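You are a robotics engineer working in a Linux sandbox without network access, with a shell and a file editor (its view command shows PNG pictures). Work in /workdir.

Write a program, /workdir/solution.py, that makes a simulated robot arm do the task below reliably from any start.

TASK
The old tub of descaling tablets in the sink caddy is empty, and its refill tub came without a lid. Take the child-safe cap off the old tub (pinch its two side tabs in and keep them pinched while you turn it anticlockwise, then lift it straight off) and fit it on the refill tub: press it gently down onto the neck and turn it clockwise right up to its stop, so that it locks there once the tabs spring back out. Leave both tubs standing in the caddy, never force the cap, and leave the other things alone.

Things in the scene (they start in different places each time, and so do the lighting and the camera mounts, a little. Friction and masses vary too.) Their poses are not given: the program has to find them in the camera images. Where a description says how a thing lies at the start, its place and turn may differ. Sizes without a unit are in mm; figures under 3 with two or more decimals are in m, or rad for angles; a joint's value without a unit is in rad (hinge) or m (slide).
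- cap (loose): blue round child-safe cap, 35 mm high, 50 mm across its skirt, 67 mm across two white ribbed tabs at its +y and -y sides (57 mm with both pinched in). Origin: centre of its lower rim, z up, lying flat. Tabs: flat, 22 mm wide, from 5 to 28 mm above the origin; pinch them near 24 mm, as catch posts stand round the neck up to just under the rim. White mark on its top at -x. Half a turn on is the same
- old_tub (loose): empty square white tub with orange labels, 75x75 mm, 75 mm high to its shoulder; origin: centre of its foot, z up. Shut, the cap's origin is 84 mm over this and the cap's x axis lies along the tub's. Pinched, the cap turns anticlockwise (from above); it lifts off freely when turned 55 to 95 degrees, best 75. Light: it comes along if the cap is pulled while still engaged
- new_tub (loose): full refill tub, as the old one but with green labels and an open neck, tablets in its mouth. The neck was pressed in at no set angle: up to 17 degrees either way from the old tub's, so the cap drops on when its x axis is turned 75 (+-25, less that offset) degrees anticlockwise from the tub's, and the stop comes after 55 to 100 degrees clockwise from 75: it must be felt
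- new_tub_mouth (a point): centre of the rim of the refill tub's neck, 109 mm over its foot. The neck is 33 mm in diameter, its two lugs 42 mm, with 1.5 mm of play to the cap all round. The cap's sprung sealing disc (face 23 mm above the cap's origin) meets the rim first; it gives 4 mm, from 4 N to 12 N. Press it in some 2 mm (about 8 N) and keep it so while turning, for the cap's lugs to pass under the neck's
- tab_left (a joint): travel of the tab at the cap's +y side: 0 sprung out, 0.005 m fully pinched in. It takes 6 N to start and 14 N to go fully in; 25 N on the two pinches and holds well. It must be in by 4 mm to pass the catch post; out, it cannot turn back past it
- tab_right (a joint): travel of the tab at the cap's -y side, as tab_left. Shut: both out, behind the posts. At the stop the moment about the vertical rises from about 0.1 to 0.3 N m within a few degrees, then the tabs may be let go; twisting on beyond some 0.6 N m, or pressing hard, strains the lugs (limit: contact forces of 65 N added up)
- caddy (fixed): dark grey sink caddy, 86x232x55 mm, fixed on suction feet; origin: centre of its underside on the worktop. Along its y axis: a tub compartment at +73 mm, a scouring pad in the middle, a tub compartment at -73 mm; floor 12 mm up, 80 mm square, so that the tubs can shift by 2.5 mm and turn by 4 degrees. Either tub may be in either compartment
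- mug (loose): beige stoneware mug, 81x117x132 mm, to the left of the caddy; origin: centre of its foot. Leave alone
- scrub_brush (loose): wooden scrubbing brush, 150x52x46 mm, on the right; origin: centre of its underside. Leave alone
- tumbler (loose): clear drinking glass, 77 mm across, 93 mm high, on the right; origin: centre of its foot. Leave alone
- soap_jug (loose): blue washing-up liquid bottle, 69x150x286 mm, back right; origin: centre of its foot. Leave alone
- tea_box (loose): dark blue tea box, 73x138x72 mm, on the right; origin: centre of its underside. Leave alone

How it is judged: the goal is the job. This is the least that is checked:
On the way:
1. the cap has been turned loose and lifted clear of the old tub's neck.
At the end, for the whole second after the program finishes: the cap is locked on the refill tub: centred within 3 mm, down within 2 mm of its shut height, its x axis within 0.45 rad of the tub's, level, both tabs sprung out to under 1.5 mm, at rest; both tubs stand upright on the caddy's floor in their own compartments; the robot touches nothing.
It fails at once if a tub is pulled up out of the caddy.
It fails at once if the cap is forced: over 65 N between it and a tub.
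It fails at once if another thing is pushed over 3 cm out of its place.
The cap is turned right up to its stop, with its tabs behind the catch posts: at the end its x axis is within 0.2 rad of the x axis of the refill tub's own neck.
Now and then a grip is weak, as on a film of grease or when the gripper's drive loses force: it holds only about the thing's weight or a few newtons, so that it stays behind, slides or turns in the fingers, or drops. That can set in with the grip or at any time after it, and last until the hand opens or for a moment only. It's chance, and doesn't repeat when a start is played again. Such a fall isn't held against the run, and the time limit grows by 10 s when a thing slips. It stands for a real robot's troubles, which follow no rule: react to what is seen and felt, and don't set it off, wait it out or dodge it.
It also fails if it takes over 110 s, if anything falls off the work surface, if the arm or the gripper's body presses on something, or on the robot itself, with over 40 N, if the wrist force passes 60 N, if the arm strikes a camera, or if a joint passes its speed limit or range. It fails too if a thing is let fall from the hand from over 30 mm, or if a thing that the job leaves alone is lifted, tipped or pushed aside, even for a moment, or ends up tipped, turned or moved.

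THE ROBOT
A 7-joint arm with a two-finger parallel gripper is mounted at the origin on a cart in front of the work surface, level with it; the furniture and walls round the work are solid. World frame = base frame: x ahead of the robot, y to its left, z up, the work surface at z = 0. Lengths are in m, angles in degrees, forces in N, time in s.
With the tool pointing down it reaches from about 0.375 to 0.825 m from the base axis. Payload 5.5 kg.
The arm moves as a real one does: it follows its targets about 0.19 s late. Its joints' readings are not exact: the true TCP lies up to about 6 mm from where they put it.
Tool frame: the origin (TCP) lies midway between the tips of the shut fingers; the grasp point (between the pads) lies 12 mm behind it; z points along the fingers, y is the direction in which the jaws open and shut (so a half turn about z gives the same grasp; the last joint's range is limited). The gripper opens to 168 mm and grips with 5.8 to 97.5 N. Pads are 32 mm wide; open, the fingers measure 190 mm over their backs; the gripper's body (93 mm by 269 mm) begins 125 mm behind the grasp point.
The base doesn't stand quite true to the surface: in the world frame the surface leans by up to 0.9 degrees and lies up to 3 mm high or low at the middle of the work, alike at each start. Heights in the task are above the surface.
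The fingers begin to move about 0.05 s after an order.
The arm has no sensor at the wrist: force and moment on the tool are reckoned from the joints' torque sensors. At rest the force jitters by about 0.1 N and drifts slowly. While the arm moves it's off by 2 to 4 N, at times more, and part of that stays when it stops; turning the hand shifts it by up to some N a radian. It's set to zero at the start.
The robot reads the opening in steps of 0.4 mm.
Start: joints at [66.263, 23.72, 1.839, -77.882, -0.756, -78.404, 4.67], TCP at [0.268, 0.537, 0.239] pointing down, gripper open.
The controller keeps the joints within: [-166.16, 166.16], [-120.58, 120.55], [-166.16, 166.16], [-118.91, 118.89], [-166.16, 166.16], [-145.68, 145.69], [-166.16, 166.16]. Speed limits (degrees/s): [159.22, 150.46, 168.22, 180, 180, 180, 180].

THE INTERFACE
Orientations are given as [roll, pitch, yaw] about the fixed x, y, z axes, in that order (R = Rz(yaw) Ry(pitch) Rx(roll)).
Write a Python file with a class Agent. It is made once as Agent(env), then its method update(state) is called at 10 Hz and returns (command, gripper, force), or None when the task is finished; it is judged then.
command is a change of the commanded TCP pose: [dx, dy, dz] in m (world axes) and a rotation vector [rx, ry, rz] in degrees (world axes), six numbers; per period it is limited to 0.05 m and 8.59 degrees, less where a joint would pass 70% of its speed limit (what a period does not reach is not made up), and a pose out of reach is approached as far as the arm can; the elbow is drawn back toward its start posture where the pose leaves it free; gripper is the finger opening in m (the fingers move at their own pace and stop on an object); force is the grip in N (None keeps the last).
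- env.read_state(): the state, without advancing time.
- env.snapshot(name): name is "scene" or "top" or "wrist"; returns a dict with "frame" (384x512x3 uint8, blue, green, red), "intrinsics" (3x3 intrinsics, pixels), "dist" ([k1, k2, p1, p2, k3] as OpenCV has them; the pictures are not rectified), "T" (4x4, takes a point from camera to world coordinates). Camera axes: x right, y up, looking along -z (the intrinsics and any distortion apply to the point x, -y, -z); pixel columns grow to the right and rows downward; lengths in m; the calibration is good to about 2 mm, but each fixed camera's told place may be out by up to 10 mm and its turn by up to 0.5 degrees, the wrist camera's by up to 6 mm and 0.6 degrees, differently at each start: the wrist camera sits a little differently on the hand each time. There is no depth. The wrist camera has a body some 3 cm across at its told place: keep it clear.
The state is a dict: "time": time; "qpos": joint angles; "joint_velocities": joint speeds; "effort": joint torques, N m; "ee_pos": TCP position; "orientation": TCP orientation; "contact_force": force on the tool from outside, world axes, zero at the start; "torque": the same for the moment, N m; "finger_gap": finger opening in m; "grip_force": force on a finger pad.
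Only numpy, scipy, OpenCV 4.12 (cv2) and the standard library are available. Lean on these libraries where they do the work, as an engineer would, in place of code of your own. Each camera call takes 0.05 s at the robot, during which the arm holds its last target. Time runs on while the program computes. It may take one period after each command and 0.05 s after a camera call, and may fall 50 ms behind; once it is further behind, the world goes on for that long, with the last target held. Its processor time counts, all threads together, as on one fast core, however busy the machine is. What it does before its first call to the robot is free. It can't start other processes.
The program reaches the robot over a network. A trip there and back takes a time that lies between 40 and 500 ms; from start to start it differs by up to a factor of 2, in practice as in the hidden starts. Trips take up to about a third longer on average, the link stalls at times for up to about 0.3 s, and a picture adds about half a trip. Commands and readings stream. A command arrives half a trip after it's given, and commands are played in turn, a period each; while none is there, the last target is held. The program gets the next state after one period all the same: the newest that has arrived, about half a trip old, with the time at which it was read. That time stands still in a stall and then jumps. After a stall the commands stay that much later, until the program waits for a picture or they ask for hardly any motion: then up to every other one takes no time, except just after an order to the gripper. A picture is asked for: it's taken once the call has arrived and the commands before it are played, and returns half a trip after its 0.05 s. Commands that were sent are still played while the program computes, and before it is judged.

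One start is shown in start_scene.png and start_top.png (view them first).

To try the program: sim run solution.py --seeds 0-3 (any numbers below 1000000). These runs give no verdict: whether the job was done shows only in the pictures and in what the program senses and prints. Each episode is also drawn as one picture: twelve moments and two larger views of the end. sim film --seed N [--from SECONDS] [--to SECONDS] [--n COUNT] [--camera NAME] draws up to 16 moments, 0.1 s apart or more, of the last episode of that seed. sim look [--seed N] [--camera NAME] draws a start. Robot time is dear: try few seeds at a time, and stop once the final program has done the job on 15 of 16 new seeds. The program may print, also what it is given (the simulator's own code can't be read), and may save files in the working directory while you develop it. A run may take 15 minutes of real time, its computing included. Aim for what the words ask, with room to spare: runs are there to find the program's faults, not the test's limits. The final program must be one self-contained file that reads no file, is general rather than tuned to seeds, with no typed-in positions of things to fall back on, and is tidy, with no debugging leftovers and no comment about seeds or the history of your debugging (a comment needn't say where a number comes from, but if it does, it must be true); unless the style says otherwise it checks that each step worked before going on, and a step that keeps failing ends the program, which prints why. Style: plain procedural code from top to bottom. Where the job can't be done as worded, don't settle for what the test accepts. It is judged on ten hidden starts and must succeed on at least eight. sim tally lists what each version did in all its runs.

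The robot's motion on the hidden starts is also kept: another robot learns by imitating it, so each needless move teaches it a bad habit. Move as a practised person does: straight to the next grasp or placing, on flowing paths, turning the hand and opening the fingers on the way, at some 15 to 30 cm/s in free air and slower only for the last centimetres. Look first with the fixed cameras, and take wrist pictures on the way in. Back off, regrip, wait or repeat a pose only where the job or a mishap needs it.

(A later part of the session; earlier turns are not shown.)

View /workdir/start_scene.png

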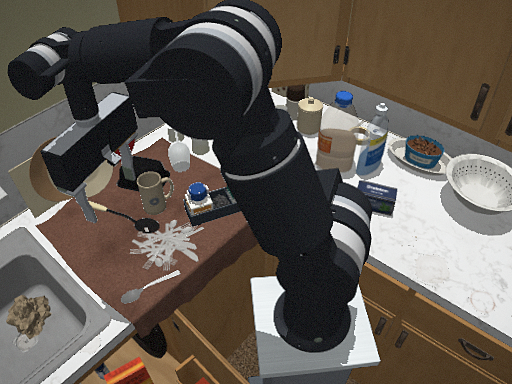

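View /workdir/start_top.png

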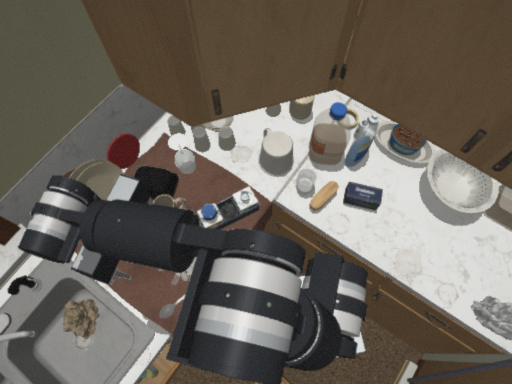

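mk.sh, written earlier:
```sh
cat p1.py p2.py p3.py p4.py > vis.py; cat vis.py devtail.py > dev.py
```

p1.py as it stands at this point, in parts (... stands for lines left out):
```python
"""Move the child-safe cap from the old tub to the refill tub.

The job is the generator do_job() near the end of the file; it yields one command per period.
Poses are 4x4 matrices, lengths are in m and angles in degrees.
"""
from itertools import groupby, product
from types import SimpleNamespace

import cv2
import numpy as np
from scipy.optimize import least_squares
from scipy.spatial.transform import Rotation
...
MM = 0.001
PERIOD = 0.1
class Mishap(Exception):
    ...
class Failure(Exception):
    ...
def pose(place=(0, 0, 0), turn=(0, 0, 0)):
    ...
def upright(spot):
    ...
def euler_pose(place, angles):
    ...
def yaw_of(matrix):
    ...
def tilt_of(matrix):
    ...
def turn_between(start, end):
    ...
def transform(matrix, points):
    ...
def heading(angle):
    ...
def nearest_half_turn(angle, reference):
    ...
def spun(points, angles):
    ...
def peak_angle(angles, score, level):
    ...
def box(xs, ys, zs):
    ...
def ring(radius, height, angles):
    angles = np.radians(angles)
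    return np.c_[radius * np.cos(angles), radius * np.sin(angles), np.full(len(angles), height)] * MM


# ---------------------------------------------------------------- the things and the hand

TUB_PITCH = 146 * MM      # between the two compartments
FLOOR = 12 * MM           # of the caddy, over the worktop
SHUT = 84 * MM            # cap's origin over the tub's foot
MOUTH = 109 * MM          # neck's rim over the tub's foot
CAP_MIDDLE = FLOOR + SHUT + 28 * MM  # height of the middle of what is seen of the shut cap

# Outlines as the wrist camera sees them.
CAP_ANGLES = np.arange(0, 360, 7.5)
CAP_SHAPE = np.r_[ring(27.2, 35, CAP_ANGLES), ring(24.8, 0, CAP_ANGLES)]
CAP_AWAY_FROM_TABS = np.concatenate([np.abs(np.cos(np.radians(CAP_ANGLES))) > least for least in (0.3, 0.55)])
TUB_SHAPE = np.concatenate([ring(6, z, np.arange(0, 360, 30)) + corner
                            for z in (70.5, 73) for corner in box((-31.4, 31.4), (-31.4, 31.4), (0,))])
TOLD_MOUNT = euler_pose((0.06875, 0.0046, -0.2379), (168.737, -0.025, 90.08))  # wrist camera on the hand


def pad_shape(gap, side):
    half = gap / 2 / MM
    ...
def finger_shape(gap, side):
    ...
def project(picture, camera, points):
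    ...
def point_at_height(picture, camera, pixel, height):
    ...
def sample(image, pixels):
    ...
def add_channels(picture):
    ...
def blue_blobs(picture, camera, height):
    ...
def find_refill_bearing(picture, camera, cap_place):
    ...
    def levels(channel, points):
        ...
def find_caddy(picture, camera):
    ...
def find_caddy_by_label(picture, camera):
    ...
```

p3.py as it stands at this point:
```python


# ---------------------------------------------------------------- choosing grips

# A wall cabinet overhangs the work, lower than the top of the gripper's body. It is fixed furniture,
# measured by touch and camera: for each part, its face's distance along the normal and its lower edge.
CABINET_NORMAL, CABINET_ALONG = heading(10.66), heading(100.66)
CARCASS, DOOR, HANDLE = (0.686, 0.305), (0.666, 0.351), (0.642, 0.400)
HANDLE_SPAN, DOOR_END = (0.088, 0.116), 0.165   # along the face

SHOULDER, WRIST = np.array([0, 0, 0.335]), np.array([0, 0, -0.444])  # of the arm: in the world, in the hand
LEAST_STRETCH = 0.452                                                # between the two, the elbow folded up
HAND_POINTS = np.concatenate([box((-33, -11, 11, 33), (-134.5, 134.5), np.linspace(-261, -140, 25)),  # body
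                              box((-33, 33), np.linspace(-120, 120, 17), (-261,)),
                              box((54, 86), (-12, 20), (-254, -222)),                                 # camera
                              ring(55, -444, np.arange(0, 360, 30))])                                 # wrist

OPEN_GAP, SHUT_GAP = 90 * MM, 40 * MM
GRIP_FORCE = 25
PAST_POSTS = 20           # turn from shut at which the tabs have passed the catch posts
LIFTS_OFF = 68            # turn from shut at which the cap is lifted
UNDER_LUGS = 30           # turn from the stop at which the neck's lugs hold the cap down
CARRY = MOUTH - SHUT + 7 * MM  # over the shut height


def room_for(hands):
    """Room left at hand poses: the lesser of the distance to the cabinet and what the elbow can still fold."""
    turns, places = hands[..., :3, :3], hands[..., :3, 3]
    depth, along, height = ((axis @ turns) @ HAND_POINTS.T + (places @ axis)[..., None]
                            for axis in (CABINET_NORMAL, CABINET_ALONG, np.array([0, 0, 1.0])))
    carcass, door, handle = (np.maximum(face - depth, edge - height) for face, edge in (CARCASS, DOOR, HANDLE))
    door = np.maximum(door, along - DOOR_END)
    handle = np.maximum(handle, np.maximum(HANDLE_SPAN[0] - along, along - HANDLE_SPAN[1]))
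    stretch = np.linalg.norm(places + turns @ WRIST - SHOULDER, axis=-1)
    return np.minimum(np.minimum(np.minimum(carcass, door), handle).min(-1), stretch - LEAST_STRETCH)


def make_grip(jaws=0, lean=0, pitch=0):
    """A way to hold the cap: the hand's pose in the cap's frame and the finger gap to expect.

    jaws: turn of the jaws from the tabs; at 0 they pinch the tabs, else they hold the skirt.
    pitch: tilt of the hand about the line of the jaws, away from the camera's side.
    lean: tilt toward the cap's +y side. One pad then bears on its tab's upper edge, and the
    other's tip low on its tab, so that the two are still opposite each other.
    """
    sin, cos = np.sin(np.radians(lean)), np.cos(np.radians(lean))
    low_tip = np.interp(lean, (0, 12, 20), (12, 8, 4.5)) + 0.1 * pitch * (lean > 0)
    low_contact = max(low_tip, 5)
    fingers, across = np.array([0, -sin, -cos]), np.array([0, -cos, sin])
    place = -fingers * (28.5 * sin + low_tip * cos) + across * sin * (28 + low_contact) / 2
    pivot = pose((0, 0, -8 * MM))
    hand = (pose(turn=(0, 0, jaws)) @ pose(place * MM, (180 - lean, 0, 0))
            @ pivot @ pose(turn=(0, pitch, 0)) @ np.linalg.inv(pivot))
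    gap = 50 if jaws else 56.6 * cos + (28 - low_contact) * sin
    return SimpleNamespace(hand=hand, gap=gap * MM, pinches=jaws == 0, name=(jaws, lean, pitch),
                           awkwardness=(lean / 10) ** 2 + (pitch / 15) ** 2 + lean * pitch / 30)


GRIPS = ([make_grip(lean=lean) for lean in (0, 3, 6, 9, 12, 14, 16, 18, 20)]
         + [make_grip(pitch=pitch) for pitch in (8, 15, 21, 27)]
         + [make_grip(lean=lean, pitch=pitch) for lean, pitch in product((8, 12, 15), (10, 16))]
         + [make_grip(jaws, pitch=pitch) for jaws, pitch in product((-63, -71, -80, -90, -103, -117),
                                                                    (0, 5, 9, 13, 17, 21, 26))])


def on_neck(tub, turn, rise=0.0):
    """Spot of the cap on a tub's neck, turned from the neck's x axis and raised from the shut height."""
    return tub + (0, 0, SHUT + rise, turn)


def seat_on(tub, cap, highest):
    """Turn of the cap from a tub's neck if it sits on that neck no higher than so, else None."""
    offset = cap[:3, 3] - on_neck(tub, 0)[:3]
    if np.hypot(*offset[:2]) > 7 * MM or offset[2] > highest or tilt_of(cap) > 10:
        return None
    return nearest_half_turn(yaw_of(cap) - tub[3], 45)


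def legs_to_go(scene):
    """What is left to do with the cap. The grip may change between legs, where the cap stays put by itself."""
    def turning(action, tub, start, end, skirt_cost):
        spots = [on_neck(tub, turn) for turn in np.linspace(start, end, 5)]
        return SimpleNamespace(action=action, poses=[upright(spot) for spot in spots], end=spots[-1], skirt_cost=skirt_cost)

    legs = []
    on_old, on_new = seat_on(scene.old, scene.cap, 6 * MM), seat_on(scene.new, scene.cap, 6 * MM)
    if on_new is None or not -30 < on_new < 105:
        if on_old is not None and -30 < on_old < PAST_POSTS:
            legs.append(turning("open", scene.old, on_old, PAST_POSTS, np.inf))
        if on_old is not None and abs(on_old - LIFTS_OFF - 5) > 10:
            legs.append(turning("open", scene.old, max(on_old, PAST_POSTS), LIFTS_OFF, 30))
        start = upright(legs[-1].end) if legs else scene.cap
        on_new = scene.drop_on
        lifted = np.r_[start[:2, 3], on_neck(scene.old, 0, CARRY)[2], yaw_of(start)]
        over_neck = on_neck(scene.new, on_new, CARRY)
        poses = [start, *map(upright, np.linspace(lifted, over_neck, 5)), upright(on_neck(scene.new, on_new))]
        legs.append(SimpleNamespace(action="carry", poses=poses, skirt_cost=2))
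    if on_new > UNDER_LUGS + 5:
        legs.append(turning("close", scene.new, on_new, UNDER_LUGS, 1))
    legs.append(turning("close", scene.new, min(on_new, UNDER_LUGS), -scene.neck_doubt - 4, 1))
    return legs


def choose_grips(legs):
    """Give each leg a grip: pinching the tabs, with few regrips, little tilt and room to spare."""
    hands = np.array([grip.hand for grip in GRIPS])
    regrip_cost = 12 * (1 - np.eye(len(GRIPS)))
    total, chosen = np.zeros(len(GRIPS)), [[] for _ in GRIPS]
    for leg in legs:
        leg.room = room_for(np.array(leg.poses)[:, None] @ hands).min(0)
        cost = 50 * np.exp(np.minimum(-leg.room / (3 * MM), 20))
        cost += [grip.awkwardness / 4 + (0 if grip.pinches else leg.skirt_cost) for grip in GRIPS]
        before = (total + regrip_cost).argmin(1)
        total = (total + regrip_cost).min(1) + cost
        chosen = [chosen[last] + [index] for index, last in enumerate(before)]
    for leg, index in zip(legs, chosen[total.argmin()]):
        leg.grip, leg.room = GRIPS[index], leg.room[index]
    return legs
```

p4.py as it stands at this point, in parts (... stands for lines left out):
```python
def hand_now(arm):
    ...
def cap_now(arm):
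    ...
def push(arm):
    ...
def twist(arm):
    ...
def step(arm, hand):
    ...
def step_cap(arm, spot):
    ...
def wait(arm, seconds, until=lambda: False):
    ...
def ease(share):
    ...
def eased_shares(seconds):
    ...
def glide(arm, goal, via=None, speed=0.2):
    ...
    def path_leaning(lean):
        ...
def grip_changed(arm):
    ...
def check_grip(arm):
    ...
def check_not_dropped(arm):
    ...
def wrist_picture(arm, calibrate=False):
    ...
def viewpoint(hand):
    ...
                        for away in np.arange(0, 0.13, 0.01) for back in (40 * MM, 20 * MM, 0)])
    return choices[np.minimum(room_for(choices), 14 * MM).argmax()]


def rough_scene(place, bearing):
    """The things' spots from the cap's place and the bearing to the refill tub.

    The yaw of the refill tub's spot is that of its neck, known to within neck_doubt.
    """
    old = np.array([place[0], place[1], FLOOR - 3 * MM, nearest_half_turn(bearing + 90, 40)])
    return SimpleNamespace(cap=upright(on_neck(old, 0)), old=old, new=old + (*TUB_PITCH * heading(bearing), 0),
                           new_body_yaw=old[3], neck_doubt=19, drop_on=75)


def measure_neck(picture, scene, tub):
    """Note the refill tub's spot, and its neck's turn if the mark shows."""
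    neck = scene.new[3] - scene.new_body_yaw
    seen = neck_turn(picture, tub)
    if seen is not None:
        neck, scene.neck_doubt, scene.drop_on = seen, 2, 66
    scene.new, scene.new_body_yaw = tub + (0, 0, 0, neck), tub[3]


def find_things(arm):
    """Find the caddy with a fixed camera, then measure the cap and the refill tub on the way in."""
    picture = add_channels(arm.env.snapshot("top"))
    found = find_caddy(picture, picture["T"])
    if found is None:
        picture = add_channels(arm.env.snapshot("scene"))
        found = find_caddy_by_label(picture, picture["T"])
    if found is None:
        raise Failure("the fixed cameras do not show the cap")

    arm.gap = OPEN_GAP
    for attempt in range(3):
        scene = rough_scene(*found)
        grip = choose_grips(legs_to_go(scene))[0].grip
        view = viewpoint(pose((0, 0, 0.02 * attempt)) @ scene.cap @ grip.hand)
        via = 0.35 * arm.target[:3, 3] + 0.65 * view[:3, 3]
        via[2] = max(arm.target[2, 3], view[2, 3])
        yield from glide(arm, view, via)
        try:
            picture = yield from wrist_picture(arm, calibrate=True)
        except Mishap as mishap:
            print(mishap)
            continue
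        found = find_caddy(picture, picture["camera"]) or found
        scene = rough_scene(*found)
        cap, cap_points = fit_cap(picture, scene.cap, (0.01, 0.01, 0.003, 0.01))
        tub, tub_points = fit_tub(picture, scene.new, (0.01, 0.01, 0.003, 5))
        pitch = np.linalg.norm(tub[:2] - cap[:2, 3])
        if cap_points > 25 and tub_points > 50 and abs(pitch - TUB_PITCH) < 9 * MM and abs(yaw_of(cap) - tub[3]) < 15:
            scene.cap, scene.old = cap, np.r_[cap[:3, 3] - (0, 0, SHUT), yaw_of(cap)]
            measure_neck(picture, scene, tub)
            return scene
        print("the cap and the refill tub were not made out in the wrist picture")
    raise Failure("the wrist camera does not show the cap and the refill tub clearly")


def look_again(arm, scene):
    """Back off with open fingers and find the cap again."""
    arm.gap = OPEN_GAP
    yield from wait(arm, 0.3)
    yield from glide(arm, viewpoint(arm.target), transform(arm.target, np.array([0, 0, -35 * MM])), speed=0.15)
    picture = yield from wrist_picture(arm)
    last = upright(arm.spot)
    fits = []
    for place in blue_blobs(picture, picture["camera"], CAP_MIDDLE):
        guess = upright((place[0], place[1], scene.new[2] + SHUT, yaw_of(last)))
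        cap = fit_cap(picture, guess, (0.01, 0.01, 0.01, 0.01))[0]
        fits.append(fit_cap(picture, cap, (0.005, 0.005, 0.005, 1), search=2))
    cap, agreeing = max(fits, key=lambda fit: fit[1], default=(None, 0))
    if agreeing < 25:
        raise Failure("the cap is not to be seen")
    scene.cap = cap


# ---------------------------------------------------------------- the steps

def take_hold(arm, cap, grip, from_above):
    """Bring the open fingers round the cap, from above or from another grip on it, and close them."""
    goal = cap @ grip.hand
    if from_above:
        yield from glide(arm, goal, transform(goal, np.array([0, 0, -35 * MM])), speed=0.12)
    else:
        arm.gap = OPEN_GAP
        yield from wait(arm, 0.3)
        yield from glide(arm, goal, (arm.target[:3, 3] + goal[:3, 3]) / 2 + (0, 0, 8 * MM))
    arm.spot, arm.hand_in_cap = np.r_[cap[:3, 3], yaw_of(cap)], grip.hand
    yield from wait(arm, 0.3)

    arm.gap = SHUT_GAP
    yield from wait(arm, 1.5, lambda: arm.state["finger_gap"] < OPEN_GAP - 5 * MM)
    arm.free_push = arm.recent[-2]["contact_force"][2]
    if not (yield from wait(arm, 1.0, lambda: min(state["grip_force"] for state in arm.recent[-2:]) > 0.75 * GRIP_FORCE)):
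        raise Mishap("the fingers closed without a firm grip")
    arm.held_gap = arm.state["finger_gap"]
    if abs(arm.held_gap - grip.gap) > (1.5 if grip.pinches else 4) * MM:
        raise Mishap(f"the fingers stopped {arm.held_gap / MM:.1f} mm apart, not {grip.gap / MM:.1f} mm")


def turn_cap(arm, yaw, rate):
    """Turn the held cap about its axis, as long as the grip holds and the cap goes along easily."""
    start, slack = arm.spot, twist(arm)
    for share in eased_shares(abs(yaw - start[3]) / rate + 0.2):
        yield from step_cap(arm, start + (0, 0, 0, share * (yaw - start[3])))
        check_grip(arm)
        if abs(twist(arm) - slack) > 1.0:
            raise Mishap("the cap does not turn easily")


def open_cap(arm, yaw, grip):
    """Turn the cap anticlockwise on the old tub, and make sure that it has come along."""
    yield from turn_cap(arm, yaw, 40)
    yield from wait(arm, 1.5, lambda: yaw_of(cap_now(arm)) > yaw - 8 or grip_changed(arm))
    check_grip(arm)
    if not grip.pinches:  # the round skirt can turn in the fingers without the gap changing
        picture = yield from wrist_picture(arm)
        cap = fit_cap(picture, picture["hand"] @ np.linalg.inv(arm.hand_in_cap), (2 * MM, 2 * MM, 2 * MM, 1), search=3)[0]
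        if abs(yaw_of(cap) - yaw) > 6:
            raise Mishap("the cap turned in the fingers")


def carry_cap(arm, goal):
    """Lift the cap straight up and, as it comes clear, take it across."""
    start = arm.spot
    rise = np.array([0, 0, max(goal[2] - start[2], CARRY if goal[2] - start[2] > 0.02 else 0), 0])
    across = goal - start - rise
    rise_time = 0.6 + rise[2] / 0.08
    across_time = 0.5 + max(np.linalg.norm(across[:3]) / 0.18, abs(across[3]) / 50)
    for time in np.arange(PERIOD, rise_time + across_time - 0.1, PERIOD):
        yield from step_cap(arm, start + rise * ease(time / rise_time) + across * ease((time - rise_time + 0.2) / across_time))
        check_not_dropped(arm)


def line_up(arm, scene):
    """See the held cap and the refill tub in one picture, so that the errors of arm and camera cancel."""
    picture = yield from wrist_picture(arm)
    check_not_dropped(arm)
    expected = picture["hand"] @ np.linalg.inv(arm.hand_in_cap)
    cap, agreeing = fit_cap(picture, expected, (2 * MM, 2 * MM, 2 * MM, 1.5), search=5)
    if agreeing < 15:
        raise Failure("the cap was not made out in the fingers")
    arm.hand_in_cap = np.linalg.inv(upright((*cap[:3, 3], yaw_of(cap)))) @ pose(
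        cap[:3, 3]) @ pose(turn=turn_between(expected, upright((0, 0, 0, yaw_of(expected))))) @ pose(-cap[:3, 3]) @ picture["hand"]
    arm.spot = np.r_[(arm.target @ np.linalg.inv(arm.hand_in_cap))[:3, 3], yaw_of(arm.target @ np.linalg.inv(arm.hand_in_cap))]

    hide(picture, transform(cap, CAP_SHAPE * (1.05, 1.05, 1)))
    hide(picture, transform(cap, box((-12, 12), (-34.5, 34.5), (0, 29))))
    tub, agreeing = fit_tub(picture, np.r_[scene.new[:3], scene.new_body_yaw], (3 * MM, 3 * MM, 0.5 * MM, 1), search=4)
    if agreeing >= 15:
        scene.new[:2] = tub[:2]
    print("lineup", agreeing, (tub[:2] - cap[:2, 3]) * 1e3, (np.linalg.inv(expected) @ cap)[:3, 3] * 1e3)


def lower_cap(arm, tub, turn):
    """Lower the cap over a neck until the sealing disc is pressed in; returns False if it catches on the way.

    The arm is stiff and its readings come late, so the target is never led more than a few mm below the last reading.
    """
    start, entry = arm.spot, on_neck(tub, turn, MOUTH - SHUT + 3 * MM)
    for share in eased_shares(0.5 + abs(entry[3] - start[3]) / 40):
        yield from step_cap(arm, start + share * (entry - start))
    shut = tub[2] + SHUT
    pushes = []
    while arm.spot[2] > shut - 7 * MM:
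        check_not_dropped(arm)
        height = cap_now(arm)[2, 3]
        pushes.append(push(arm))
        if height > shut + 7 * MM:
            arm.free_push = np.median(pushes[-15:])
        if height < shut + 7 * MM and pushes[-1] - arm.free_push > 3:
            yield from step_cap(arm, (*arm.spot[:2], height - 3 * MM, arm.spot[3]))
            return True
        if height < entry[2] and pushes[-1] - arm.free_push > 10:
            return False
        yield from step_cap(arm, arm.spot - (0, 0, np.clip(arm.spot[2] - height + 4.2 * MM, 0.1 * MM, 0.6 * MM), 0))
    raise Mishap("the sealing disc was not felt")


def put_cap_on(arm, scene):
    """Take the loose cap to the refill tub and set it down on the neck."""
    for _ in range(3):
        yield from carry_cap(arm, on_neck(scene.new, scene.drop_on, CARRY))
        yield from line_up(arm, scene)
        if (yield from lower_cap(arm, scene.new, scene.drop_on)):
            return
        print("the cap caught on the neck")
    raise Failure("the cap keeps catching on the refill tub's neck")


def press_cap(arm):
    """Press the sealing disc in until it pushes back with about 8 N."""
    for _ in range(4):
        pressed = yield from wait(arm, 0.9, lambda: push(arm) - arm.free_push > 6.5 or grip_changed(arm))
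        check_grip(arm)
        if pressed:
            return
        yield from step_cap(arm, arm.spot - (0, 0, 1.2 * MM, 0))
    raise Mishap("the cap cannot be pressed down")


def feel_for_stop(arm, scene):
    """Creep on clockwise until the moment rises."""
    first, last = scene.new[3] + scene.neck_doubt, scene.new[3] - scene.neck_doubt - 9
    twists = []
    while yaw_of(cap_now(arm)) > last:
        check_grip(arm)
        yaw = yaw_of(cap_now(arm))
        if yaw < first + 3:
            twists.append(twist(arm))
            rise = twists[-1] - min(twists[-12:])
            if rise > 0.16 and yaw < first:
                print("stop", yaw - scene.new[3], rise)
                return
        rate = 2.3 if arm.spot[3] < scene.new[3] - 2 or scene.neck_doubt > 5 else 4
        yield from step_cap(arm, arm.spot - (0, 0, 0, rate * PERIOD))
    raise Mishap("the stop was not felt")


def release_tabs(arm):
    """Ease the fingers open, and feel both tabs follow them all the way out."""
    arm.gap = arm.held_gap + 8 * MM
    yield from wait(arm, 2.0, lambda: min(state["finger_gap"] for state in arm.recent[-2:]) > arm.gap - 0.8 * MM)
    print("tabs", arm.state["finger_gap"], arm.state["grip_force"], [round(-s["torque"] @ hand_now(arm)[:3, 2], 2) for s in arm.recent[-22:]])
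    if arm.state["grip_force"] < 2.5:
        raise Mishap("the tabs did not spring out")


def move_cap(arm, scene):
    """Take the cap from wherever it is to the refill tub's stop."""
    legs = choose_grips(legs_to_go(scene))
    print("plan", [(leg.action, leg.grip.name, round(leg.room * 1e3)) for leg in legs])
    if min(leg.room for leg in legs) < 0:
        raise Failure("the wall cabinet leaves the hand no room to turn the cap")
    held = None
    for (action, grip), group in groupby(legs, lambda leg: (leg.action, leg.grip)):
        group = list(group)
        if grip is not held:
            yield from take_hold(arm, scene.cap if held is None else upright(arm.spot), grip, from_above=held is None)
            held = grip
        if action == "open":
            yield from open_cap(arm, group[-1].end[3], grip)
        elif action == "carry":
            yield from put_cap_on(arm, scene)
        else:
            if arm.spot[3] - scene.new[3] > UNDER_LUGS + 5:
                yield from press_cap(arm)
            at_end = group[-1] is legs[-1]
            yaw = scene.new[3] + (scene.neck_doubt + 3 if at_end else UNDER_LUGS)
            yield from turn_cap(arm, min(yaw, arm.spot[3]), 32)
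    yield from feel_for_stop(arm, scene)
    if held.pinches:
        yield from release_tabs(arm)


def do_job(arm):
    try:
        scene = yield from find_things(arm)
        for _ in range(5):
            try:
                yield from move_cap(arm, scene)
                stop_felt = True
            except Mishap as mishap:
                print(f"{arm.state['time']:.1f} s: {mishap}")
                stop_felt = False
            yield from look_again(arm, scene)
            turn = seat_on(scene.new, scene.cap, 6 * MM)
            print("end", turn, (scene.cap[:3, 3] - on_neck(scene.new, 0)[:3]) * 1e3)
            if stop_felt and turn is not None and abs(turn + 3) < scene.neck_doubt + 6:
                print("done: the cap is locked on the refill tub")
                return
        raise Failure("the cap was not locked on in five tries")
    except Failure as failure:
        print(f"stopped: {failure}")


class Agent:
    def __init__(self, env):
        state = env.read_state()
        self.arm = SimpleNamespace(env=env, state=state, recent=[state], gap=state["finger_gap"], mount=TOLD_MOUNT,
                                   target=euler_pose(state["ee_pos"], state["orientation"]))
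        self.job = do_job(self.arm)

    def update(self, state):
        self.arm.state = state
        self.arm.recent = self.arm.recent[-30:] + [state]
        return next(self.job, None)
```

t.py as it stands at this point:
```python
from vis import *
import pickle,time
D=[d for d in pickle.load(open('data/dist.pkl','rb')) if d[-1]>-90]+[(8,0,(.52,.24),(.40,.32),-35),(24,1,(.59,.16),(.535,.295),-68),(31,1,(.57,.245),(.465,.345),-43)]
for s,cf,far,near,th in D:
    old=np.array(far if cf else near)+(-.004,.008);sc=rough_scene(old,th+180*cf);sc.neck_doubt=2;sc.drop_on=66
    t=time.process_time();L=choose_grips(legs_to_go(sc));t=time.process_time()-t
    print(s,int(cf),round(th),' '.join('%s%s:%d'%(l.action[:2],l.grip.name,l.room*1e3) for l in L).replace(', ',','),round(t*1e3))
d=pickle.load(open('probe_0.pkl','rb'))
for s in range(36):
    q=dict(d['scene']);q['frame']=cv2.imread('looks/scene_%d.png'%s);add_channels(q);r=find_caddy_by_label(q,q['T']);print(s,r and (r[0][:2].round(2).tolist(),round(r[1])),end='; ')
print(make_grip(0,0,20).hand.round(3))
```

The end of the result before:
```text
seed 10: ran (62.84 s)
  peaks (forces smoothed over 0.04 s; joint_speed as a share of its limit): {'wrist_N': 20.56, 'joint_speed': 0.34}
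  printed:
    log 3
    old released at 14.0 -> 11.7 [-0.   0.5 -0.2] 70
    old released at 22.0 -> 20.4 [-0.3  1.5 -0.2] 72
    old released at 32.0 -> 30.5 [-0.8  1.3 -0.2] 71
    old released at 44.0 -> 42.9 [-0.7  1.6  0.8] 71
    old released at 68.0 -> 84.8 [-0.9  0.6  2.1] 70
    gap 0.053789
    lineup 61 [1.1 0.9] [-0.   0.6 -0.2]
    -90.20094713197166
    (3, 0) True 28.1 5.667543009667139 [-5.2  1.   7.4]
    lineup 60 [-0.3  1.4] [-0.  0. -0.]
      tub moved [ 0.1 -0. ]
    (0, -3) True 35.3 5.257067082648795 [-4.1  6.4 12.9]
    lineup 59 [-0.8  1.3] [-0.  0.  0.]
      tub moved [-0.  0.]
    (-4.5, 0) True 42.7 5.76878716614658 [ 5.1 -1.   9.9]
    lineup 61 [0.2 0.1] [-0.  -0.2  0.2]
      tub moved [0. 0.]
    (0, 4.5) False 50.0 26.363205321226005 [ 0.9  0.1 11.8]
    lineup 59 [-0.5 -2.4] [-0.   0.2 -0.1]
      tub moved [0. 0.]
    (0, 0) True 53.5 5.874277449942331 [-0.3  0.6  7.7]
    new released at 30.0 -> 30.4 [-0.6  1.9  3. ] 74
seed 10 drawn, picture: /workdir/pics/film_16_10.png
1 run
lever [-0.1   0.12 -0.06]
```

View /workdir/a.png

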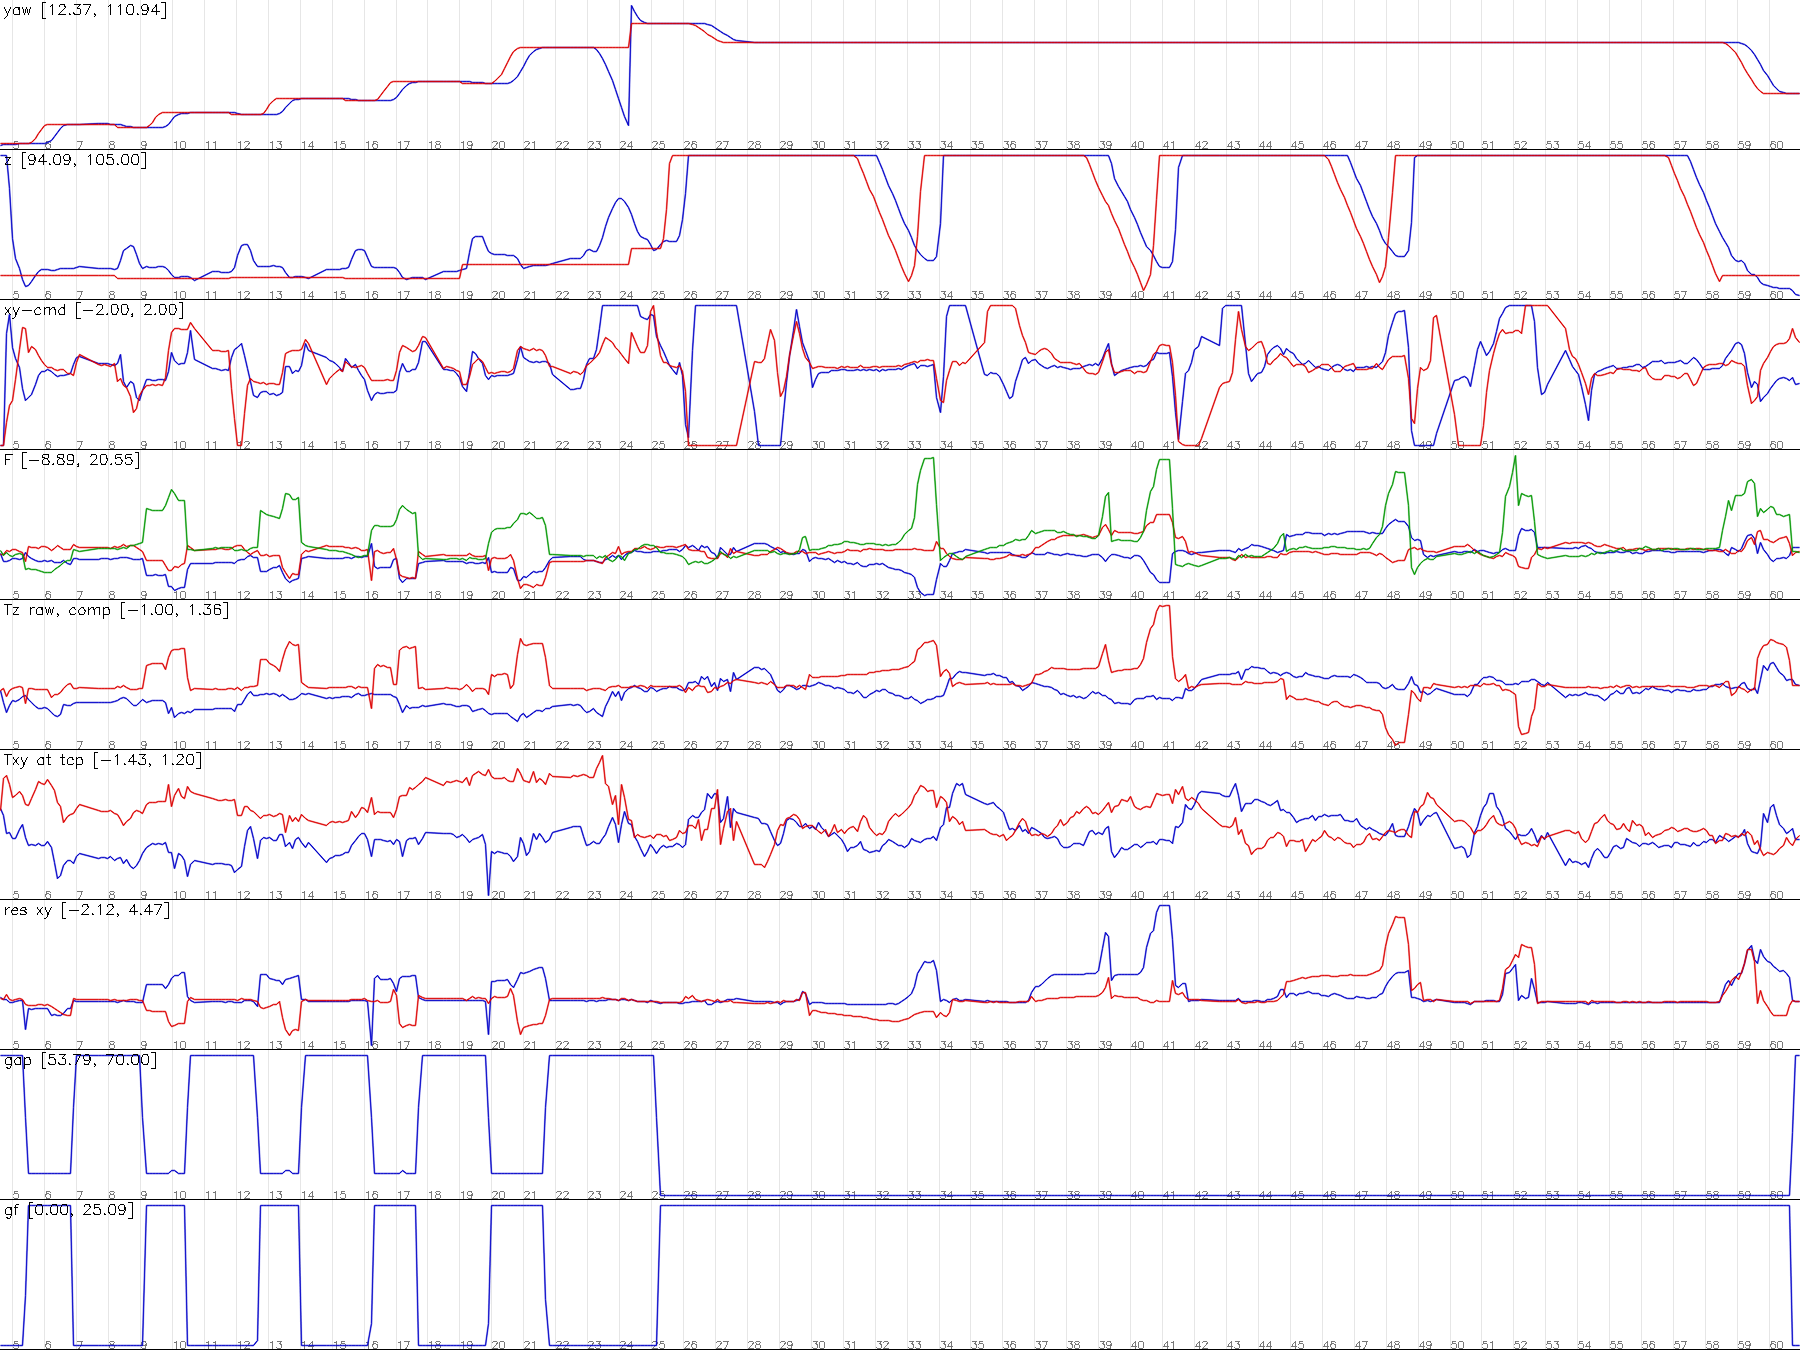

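```bash
cd /workdir; python3 - <<'E'
s=open('p1.py').read()
s=s.replace("for z in (70.5, 73)","for z in (68.8, 71.3)")
open('p1.py','w').write(s)
s=open('p3.py').read()
a=s.index("PAST_POSTS =");b=s.index("CARRY =")
s=s[:a]+'''PAST_POSTS = 19           # turns from the stop: the tabs have passed the catch posts,
UNDER_LUGS = 36           # the neck's lugs still hold the cap down,
DROPS_ON = 68             # the pinched cap goes on freely,
LIFTS_OFF = 75            # and comes off best
RAMP_ALLOWANCE = 13       # more turn for putting it on with the tabs out, clear of the ramps up to the posts
'''+s[b:]
s=s.replace("gap = 50 if jaws","gap = 53.4 if jaws")
s=s.replace("product((-63, -71, -80, -90, -103, -117),","product((-66, -78, -90, -102, -114),")
a=s.index("def legs_to_go");b=s.index("def choose_grips")
s=s[:a]+'''def drop_on_turn(scene, pinched):
    """Turn from the refill tub's neck at which the cap is put on."""
    if not scene.neck_seen:
        return LIFTS_OFF
    return DROPS_ON if pinched else DROPS_ON + RAMP_ALLOWANCE


def legs_to_go(scene, pinched):
    """What is left to do with the cap. The grip may change between legs, where the cap stays put by itself.

    skirt_cost tells how much rather the tabs should be pinched on a leg.
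    """
    legs = []

    def add_turn(action, tub, start, end, skirt_cost):
        poses = [upright(on_neck(tub, turn)) for turn in np.linspace(start, end, 5)]
        legs.append(SimpleNamespace(action=action, poses=poses, turn=end, skirt_cost=skirt_cost))
        return end

    turn = seat_on(scene.new, scene.cap)
    if turn is None:
        turn = seat_on(scene.old, scene.cap)
        if turn is not None and turn < PAST_POSTS - 5:
            turn = add_turn("open", scene.old, turn, PAST_POSTS, np.inf)
        if turn is not None and not LIFTS_OFF - 8 < turn < LIFTS_OFF + 17:
            add_turn("open", scene.old, turn, LIFTS_OFF, 30)
        start = legs[-1].poses[-1] if legs else scene.cap
        turn = drop_on_turn(scene, pinched)
        lifted = np.r_[start[:2, 3], on_neck(scene.old, 0, CARRY)[2], yaw_of(start)]
        spots = [*np.linspace(lifted, on_neck(scene.new, turn, CARRY), 5), on_neck(scene.new, turn)]
        legs.append(SimpleNamespace(action="carry", poses=[start, *map(upright, spots)], skirt_cost=2))
    for end, skirt_cost in ((UNDER_LUGS, 1), (PAST_POSTS, 3)):
        if turn > end + 6:
            turn = add_turn("close", scene.new, turn, end, skirt_cost)
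    add_turn("close", scene.new, turn, -6 if scene.neck_seen else -23, 30)
    return legs


def plan_legs(scene):
    """The legs to go, each with a grip: pinching the tabs, with few regrips, little tilt and room to spare."""
    legs = legs_to_go(scene, pinched=True)
    hands, pinches = np.array([grip.hand for grip in GRIPS]), np.array([grip.pinches for grip in GRIPS])
    regrip_cost = 12 * (1 - np.eye(len(GRIPS)))
    total, chosen = np.zeros(len(GRIPS)), [[] for _ in GRIPS]
    for leg, skirt_leg in zip(legs, legs_to_go(scene, pinched=False)):
        poses = np.where(pinches[:, None, None, None], leg.poses, skirt_leg.poses)
        leg.room = room_for(poses @ hands[:, None]).min(1)
        cost = 50 * np.exp(np.minimum(-leg.room / (3 * MM), 20))
        cost += [grip.awkwardness / 4 + (0 if grip.pinches else leg.skirt_cost) for grip in GRIPS]
        before = (total + regrip_cost).argmin(1)
        total = (total + regrip_cost).min(1) + cost
        chosen = [chosen[last] + [index] for index, last in enumerate(before)]
    for leg, index in zip(legs, chosen[total.argmin()]):
        leg.grip, leg.room = GRIPS[index], leg.room[index]
    return legs
'''
a=s.index("def seat_on");b=s.index("def drop_on_turn")
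s=s[:a]+'''def seat_on(tub, cap):
    """Turn of the cap from a tub's stop if it is down on that tub's neck, else None."""
    offset = cap[:3, 3] - on_neck(tub, 0)[:3]
    turn = nearest_half_turn(yaw_of(cap) - tub[3], 45)
    if np.hypot(*offset[:2]) > 7 * MM or offset[2] > 6.5 * MM or tilt_of(cap) > 10 or not -30 < turn < 110:
        return None
    return turn


'''+s[b:]
open('p3.py','w').write(s)

s=open('p4.py').read()
s=s.replace("FLOOR - 3 * MM","FLOOR - 2 * MM").replace("new_body_yaw=old[3], neck_doubt=19, drop_on=75)","new_body_yaw=old[3], neck_seen=False)").replace("known to within neck_doubt.","if neck_seen, else that of its body.")
a=s.index("def measure_neck");b=s.index("def find_things")
s=s[:a]+'''def note_refill(scene, tub, neck=None):
    """Note the refill tub's spot and, if given, its neck's turn from its body."""
    scene.neck_seen |= neck is not None
    neck = scene.new[3] - scene.new_body_yaw if neck is None else neck
    scene.new, scene.new_body_yaw = tub + (0, 0, 0, neck), tub[3]


def refit_refill(picture, scene, cap):
    """Measure the refill tub again from what the cap over it leaves in view."""
    hide(picture, transform(cap, CAP_SHAPE * (1.05, 1.05, 1)))
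    hide(picture, transform(cap, box((-12, 12), (-34.5, 34.5), (0, 29))))
    tub, agreeing = fit_tub(picture, np.r_[scene.new[:3], scene.new_body_yaw], (3 * MM, 3 * MM, 0.3 * MM, 2), search=4)
    print("refit", agreeing, (tub - np.r_[scene.new[:3], scene.new_body_yaw]) * (1e3, 1e3, 1e3, 1))
    if agreeing >= 15:
        note_refill(scene, tub)


'''+s[b:]
s=s.replace("choose_grips(legs_to_go(scene))[0].grip","plan_legs(scene)[0].grip").replace("measure_neck(picture, scene, tub)","note_refill(scene, tub, neck_turn(picture, tub))\n            print('found', scene.old * (1e3, 1e3, 1e3, 1), scene.new * (1e3, 1e3, 1e3, 1), tub[3], cap_points, tub_points)")
s=s[:s.index("def look_again")]+'''def look_again(arm, scene):
    """Back off with open fingers and find the cap again."""
    arm.gap = OPEN_GAP
    yield from wait(arm, 0.2)
    yield from glide(arm, viewpoint(arm.target), transform(arm.target, np.array([0, 0, -35 * MM])), speed=0.15)
    picture = yield from wrist_picture(arm)
    last = upright(arm.spot)
    fits = []
    for place in blue_blobs(picture, picture["camera"], CAP_MIDDLE):
        guess = upright((place[0], place[1], scene.new[2] + SHUT, yaw_of(last)))
        cap = fit_cap(picture, guess, (0.01, 0.01, 0.01, 0.01))[0]
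        fits.append(fit_cap(picture, cap, (0.005, 0.005, 0.005, 1), search=2))
    cap, agreeing = max(fits, key=lambda fit: fit[1], default=(None, 0))
    if agreeing < 25:
        raise Failure("the cap is not to be seen")
    scene.cap = cap
    if seat_on(scene.new, cap) is not None:
        refit_refill(picture, scene, cap)


# ---------------------------------------------------------------- the steps

def take_hold(arm, cap, grip, from_above):
    """Bring the open fingers round the cap, from above or from another grip on it, and close them."""
    goal = cap @ grip.hand
    if from_above:
        yield from glide(arm, goal, transform(goal, np.array([0, 0, -35 * MM])), speed=0.12)
    else:
        yield from glide(arm, goal, (arm.target[:3, 3] + goal[:3, 3]) / 2 + (0, 0, 8 * MM))
    arm.spot, arm.hand_in_cap = np.r_[cap[:3, 3], yaw_of(cap)], grip.hand
    yield from wait(arm, 0.3)

    arm.gap = SHUT_GAP
    yield from wait(arm, 1.5, lambda: arm.state["finger_gap"] < OPEN_GAP - 5 * MM)
    arm.free_push = arm.recent[-2]["contact_force"][2]
    if not (yield from wait(arm, 1.0, lambda: min(state["grip_force"] for state in arm.recent[-2:]) > 0.75 * GRIP_FORCE)):
        raise Mishap("the fingers closed without a firm grip")
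    arm.held_gap = arm.state["finger_gap"]
    print("gap", round(arm.held_gap * 1e3, 1), round(grip.gap * 1e3, 1))
    if abs(arm.held_gap - grip.gap) > (1.6 if grip.pinches else 4) * MM:
        raise Mishap(f"the fingers stopped {arm.held_gap / MM:.1f} mm apart, not {grip.gap / MM:.1f} mm")


def let_go_to_regrip(arm, scene):
    """Ease the fingers off the cap, and see how it has settled."""
    for extra in (3, 6, 9, 12):
        arm.gap = arm.held_gap + extra * MM
        yield from wait(arm, PERIOD)
    arm.gap = OPEN_GAP
    yield from wait(arm, 0.2)
    picture = yield from wrist_picture(arm)
    cap, agreeing = fit_cap(picture, upright(arm.spot), (2 * MM, 2 * MM, 2 * MM, 0.01), search=4)
    print("released", yaw_of(cap) - arm.spot[3], (cap[:3, 3] - arm.spot[:3]) * 1e3, agreeing)
    if agreeing < 20:
        raise Mishap("the cap is not where it was let go")
    scene.cap = cap
    if seat_on(scene.new, cap) is not None:
        refit_refill(picture, scene, cap)


def turn_a_step(arm, yaw, least_push):
    """One period of turning, with the height trimmed to keep the push on the cap gentle."""
    pressing = push(arm) - arm.free_push
    trim = 0.12 * MM if pressing > 13 else -0.07 * MM if pressing < least_push else 0
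    yield from step_cap(arm, (*arm.spot[:2], arm.spot[2] + trim, yaw))
    check_grip(arm)


def turn_cap(arm, yaw, rate, least_push=-np.inf):
    """Turn the held cap about its axis, as long as the grip holds and the cap goes along easily."""
    start, slack = arm.spot[3], twist(arm)
    for share in eased_shares(abs(yaw - start) / rate + 0.2):
        yield from turn_a_step(arm, start + share * (yaw - start), least_push)
        if abs(twist(arm) - slack) > 1.2:
            raise Mishap("the cap does not turn easily")


def open_cap(arm, yaw, grip):
    """Turn the cap anticlockwise on the old tub, and make sure that it has come along."""
    yield from turn_cap(arm, yaw, 42)
    yield from wait(arm, 1.5, lambda: yaw_of(cap_now(arm)) > yaw - 13 or grip_changed(arm))
    check_grip(arm)
    if not grip.pinches:  # the round skirt can turn in the fingers without the gap changing
        picture = yield from wrist_picture(arm)
        cap = fit_cap(picture, picture["hand"] @ np.linalg.inv(arm.hand_in_cap), (2 * MM, 2 * MM, 2 * MM, 1), search=3)[0]
        if abs(yaw_of(cap) - yaw) > 10:
            raise Mishap("the cap turned in the fingers")


def carry_cap(arm, goal):
    """Lift the cap straight up and, as it comes clear, take it across."""
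    start = arm.spot
    rise = np.array([0, 0, max(goal[2] - start[2], CARRY if goal[2] - start[2] > 0.02 else 0), 0])
    across = goal - start - rise
    rise_time = 0.6 + rise[2] / 0.08
    across_time = 0.5 + max(np.linalg.norm(across[:3]) / 0.18, abs(across[3]) / 50)
    for time in np.arange(PERIOD, rise_time + across_time - 0.1, PERIOD):
        yield from step_cap(arm, start + rise * ease(time / rise_time) + across * ease((time - rise_time + 0.2) / across_time))
        check_not_dropped(arm)


def line_up(arm, scene):
    """See the held cap and the refill tub in one picture, so that the errors of arm and camera cancel."""
    picture = yield from wrist_picture(arm)
    check_not_dropped(arm)
    expected = picture["hand"] @ np.linalg.inv(arm.hand_in_cap)
    cap, agreeing = fit_cap(picture, expected, (2 * MM, 2 * MM, 2 * MM, 1.5), search=5)
    if agreeing < 15:
        raise Failure("the cap was not made out in the fingers")
    shift = np.linalg.inv(expected) @ cap
    arm.hand_in_cap = np.linalg.inv(upright((*shift[:3, 3], yaw_of(shift)))) @ arm.hand_in_cap
    held = arm.target @ np.linalg.inv(arm.hand_in_cap)
    arm.spot = np.r_[held[:3, 3], yaw_of(held)]
    print("lineup", agreeing, shift[:3, 3] * 1e3, turn_between(np.eye(4), shift))
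    refit_refill(picture, scene, cap)


def lower_cap(arm, tub, turn):
    """Lower the cap over a neck until the sealing disc is pressed in; returns False if it catches on the way.

    The arm is stiff and its readings come late, so the target is never led more than a few mm below the last reading.
    """
    start, entry = arm.spot, on_neck(tub, turn, MOUTH - SHUT + 3 * MM)
    for share in eased_shares(0.4 + abs(entry[3] - start[3]) / 40):
        yield from step_cap(arm, start + share * (entry - start))
    shut = tub[2] + SHUT
    pushes = []
    while arm.spot[2] > shut - 6 * MM:
        check_not_dropped(arm)
        height = cap_now(arm)[2, 3]
        pushes.append(push(arm))
        if height > shut + 6 * MM:
            arm.free_push = np.median(pushes[-15:])
        elif pushes[-1] - arm.free_push > 3:
            print("contact", (height - shut) * 1e3)
            yield from step_cap(arm, (*arm.spot[:2], height - 2 * MM, arm.spot[3]))
            return True
        if height < entry[2] and pushes[-1] - arm.free_push > 12:
            return False
        lead = np.clip(height - shut - 1.5 * MM, 2.5 * MM, 4.5 * MM)
        yield from step_cap(arm, arm.spot - (0, 0, np.clip(arm.spot[2] - height + lead, 0.1 * MM, 0.7 * MM), 0))
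    raise Mishap("the sealing disc was not felt")


def put_cap_on(arm, scene, grip):
    """Take the loose cap to the refill tub and set it down on the neck."""
    turn = drop_on_turn(scene, grip.pinches)
    for _ in range(3):
        yield from carry_cap(arm, on_neck(scene.new, turn, CARRY))
        yield from line_up(arm, scene)
        if (yield from lower_cap(arm, scene.new, turn)):
            return
        print("the cap caught on the neck")
    raise Failure("the cap keeps catching on the refill tub's neck")


def press_cap(arm):
    """Make sure that the sealing disc is pressed in, so that the cap's lugs will pass under the neck's."""
    for _ in range(4):
        pressed = yield from wait(arm, 0.9, lambda: push(arm) - arm.free_push > 5.3 or grip_changed(arm))
        check_grip(arm)
        if pressed:
            return
        yield from step_cap(arm, arm.spot - (0, 0, MM, 0))
    raise Mishap("the cap cannot be pressed down")


def feel_for_stop(arm, scene, grip):
    """Creep on clockwise until the moment rises and stays up."""
    doubt = 0.5 if scene.neck_seen else 18
    earliest = scene.new[3] + doubt - (0 if grip.pinches else 3)  # the ramps turn the tub along by its play
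    twists = []
    while yaw_of(cap_now(arm)) > scene.new[3] - doubt - 11:
        beyond = earliest - yaw_of(cap_now(arm))
        twists = twists[-11:] + [twist(arm)] if beyond > -4 else [twist(arm)]
        slack = min(twists)
        if twists[-1] - slack > (0.15 if beyond > 0 else 0.35):
            yield from wait(arm, 0.6)
            check_grip(arm)
            print("stop", round(-beyond, 1), round(arm.spot[3] - scene.new[3], 1), round(twists[-1] - slack, 2), round(twist(arm) - slack, 2))
            if twist(arm) - slack > 0.18:
                return
        rate = 4 if arm.spot[3] > earliest - 1.5 else 2.3
        yield from turn_a_step(arm, arm.spot[3] - rate * PERIOD, 3)
    raise Mishap("the stop was not felt")


def close_cap(arm, scene, turn, grip):
    """Keep the cap pressed down and turn it clockwise: to a turn from the stop or, if that is negative, to the stop."""
    if arm.spot[3] - scene.new[3] > UNDER_LUGS + 6:
        yield from press_cap(arm)
    near_stop = 4 if scene.neck_seen else 22
    yield from turn_cap(arm, min(scene.new[3] + max(turn, near_stop), arm.spot[3]), 34, least_push=3)
    if turn < 0:
        yield from feel_for_stop(arm, scene, grip)


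def tabs_stuck(arm, eased_gap):
    """Whether the tabs failed to follow the fingers while these were lately eased to a gap."""
    forces = [state["grip_force"] for state in arm.recent if abs(state["finger_gap"] - eased_gap) < 0.8 * MM]
    print("tabs", np.array(forces))
    return len(forces) > 1 and max(forces) < 2.5


def move_cap(arm, scene):
    """Take the cap from wherever it is to the refill tub's stop, changing grip only where the cabinet forces it."""
    for grips_taken in range(5):
        legs = plan_legs(scene)
        print("plan", " ".join("%s%s:%d" % (leg.action, leg.grip.name, leg.room * 1e3) for leg in legs).replace(", ", ","))
        if min(leg.room for leg in legs) < 0:
            raise Failure("the wall cabinet leaves the hand no room to turn the cap")
        grip = legs[0].grip
        in_this_grip = list(takewhile(lambda leg: leg.grip is grip, legs))
        last_of = {leg.action: leg for leg in in_this_grip}

        yield from take_hold(arm, scene.cap, grip, from_above=grips_taken == 0)
        if "open" in last_of:
            yield from open_cap(arm, scene.old[3] + last_of["open"].turn, grip)
        if "carry" in last_of:
            yield from put_cap_on(arm, scene, grip)
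        if "close" in last_of:
            yield from close_cap(arm, scene, last_of["close"].turn, grip)
        if len(in_this_grip) == len(legs):
            return
        yield from let_go_to_regrip(arm, scene)
    raise Mishap("the cap does not stay where it is turned to")


def do_job(arm):
    try:
        scene = yield from find_things(arm)
        for _ in range(5):
            try:
                yield from move_cap(arm, scene)
            except Mishap as mishap:
                print(f"{arm.state['time']:.1f} s: {mishap}")
                yield from look_again(arm, scene)
                continue
            arm.gap = eased_gap = arm.held_gap + 8 * MM  # tabs that are free spring out after the fingers
            yield from wait(arm, 0.4)
            yield from look_again(arm, scene)
            turn = seat_on(scene.new, scene.cap)
            print("end", turn, (scene.cap[:3, 3] - on_neck(scene.new, 0)[:3]) * 1e3)
            if turn is not None and abs(turn) < (6 if scene.neck_seen else 24) and not tabs_stuck(arm, eased_gap):
                print("done: the cap is locked on the refill tub")
                return
            print("the cap is not yet locked")
        raise Failure("the cap was not locked on in five tries")
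    except Failure as failure:
        print(f"stopped: {failure}")


'''+s[s.index("class Agent"):]
open('p4.py','w').write(s)
s=open('p1.py').read().replace("groupby, product","product, takewhile");open('p1.py','w').write(s)
s=open('t.py').read().replace("sc.neck_doubt=2;sc.drop_on=66","sc.neck_seen=True;sc.new[3]+=(s%3-1)*12").replace("choose_grips(legs_to_go(sc))","plan_legs(sc)");s=s[:s.index("d=pickle.load(open('probe_0")];open('plan.py','w').write(s)
E
sh mk.sh; python3 plan.py
```

```text
0 1 -56 op(0,20,0):15 op(0,20,0):6 ca(0,20,0):7 cl(0,20,0):37 cl(0,20,0):59 cl(0,20,0):60 54
1 1 -32 op(0,20,0):19 op(0,20,0):19 ca(-114,0,9):25 cl(0,0,0):62 cl(0,0,0):55 cl(0,0,0):58 60
2 1 -69 op(0,0,15):26 op(0,20,0):4 ca(-78,0,13):25 cl(0,14,0):19 cl(0,14,0):20 cl(0,14,0):22 58
3 1 -56 op(0,0,21):11 op(-78,0,17):17 ca(-78,0,17):24 cl(0,12,0):22 cl(0,12,0):25 cl(0,12,0):25 55
4 1 -64 op(0,12,0):39 op(0,12,0):14 ca(0,12,0):13 cl(0,12,0):54 cl(0,12,0):53 cl(0,12,0):60 53
5 0 -45 op(0,3,0):40 op(0,3,0):29 ca(0,3,0):27 cl(0,3,0):27 cl(0,3,0):27 cl(0,3,0):29 54
6 0 -81 op(0,15,10):51 op(0,15,10):19 ca(0,15,10):10 cl(0,15,10):25 cl(0,15,10):38 cl(0,15,10):29 44
7 1 -44 op(0,18,0):15 op(0,18,0):15 ca(-114,0,9):29 cl(0,0,0):44 cl(0,0,0):44 cl(0,0,0):45 49
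9 0 -42 op(0,6,0):46 op(0,6,0):27 ca(0,6,0):5 cl(0,6,0):19 cl(0,6,0):22 cl(0,6,0):34 49
10 1 -78 op(0,9,0):38 op(0,9,0):23 ca(0,9,0):20 cl(0,9,0):40 cl(0,9,0):42 cl(0,9,0):61 48
11 0 -54 op(0,16,0):89 op(0,16,0):26 ca(0,16,0):17 cl(0,16,0):24 cl(0,16,0):22 cl(0,16,0):23 40
12 1 -42 op(0,9,0):26 op(0,9,0):23 ca(0,9,0):19 cl(0,9,0):20 cl(0,9,0):45 cl(0,9,0):62 38
13 1 -54 op(0,12,0):28 op(0,12,0):22 ca(0,12,0):18 cl(0,12,0):39 cl(0,12,0):72 cl(0,12,0):82 37
14 0 -50 op(0,12,0):24 op(0,12,0):17 ca(-102,0,26):23 cl(-102,0,26):27 cl(-66,0,26):31 cl(-66,0,26):21 44
15 0 -70 op(0,3,0):79 op(0,3,0):60 ca(0,3,0):19 cl(0,3,0):25 cl(0,3,0):59 cl(0,3,0):55 38
16 1 -50 op(0,12,0):28 op(0,12,0):23 ca(0,12,0):18 cl(0,12,0):32 cl(0,12,0):63 cl(0,12,0):87 39
17 0 -57 op(0,20,0):56 op(0,20,0):11 ca(0,20,0):5 cl(0,20,0):7 cl(0,20,0):6 cl(0,20,0):12 38
18 0 -39 op(0,0,0):57 op(0,0,0):56 ca(-90,0,5):25 cl(0,20,0):23 cl(0,20,0):21 cl(0,20,0):18 37
19 0 -66 op(0,9,0):75 op(0,9,0):65 ca(0,9,0):16 cl(0,9,0):16 cl(0,9,0):21 cl(0,9,0):35 41
20 0 -78 op(0,9,0):61 op(0,9,0):43 ca(0,9,0):21 cl(0,9,0):23 cl(0,9,0):42 cl(0,9,0):40 42
21 0 -52 op(0,3,0):68 op(0,3,0):54 ca(0,3,0):20 cl(0,3,0):25 cl(0,3,0):41 cl(0,3,0):59 53
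22 0 -50 op(0,6,0):19 op(0,6,0):19 ca(-78,0,17):16 cl(-78,0,17):23 cl(-78,0,17):25 cl(0,12,16):15 49
23 1 -57 op(0,20,0):12 op(0,20,0):9 ca(0,20,0):4 cl(0,20,0):53 cl(0,20,0):66 cl(0,20,0):68 53
25 1 -49 op(0,9,0):42 op(0,9,0):21 ca(0,9,0):18 cl(0,9,0):18 cl(0,9,0):37 cl(0,9,0):53 52
26 0 -58 op(0,0,0):69 op(0,0,0):69 ca(0,0,0):32 cl(0,0,0):33 cl(0,0,0):33 cl(0,0,0):54 41
27 1 -78 op(0,15,16):32 op(0,15,16):8 ca(0,15,16):6 cl(0,15,16):26 cl(0,15,16):54 cl(0,15,16):64 45
28 1 -50 op(0,14,0):25 op(0,14,0):22 ca(0,14,0):17 cl(0,14,0):35 cl(0,14,0):73 cl(0,14,0):93 48
29 1 -47 op(0,3,0):31 op(0,3,0):25 ca(0,3,0):18 cl(0,3,0):51 cl(0,3,0):55 cl(0,3,0):60 42
30 0 -61 op(0,0,0):37 op(0,0,0):37 ca(0,0,0):36 cl(0,0,0):36 cl(0,0,0):36 cl(0,0,0):36 53
32 0 -40 op(0,3,0):33 op(0,3,0):27 ca(-114,0,17):21 cl(-114,0,17):21 cl(-66,0,17):20 cl(-66,0,17):23 53
33 1 -48 op(0,3,0):32 op(0,3,0):25 ca(0,3,0):18 cl(0,3,0):59 cl(0,3,0):67 cl(0,3,0):73 50
34 0 -54 op(0,0,0):66 op(0,0,0):66 ca(0,0,0):30 cl(0,0,0):33 cl(0,0,0):33 cl(0,0,0):58 55
35 0 -35 op(0,12,0):55 op(0,12,0):16 ca(0,12,0):11 cl(0,12,0):8 cl(0,12,0):8 cl(0,12,0):8 53
8 0 -35 op(0,12,0):60 op(0,12,0):18 ca(0,12,0):16 cl(0,12,0):10 cl(0,12,0):10 cl(0,12,0):8 53
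24 1 -68 op(0,0,21):30 op(-66,0,17):16 ca(-66,0,17):24 cl(-66,0,17):47 cl(0,0,15):27 cl(0,0,15):49 49
31 1 -43 op(0,15,16):10 op(-90,0,17):21 ca(-90,0,17):22 cl(0,0,0):31 cl(0,0,0):31 cl(0,0,0):32 53
```

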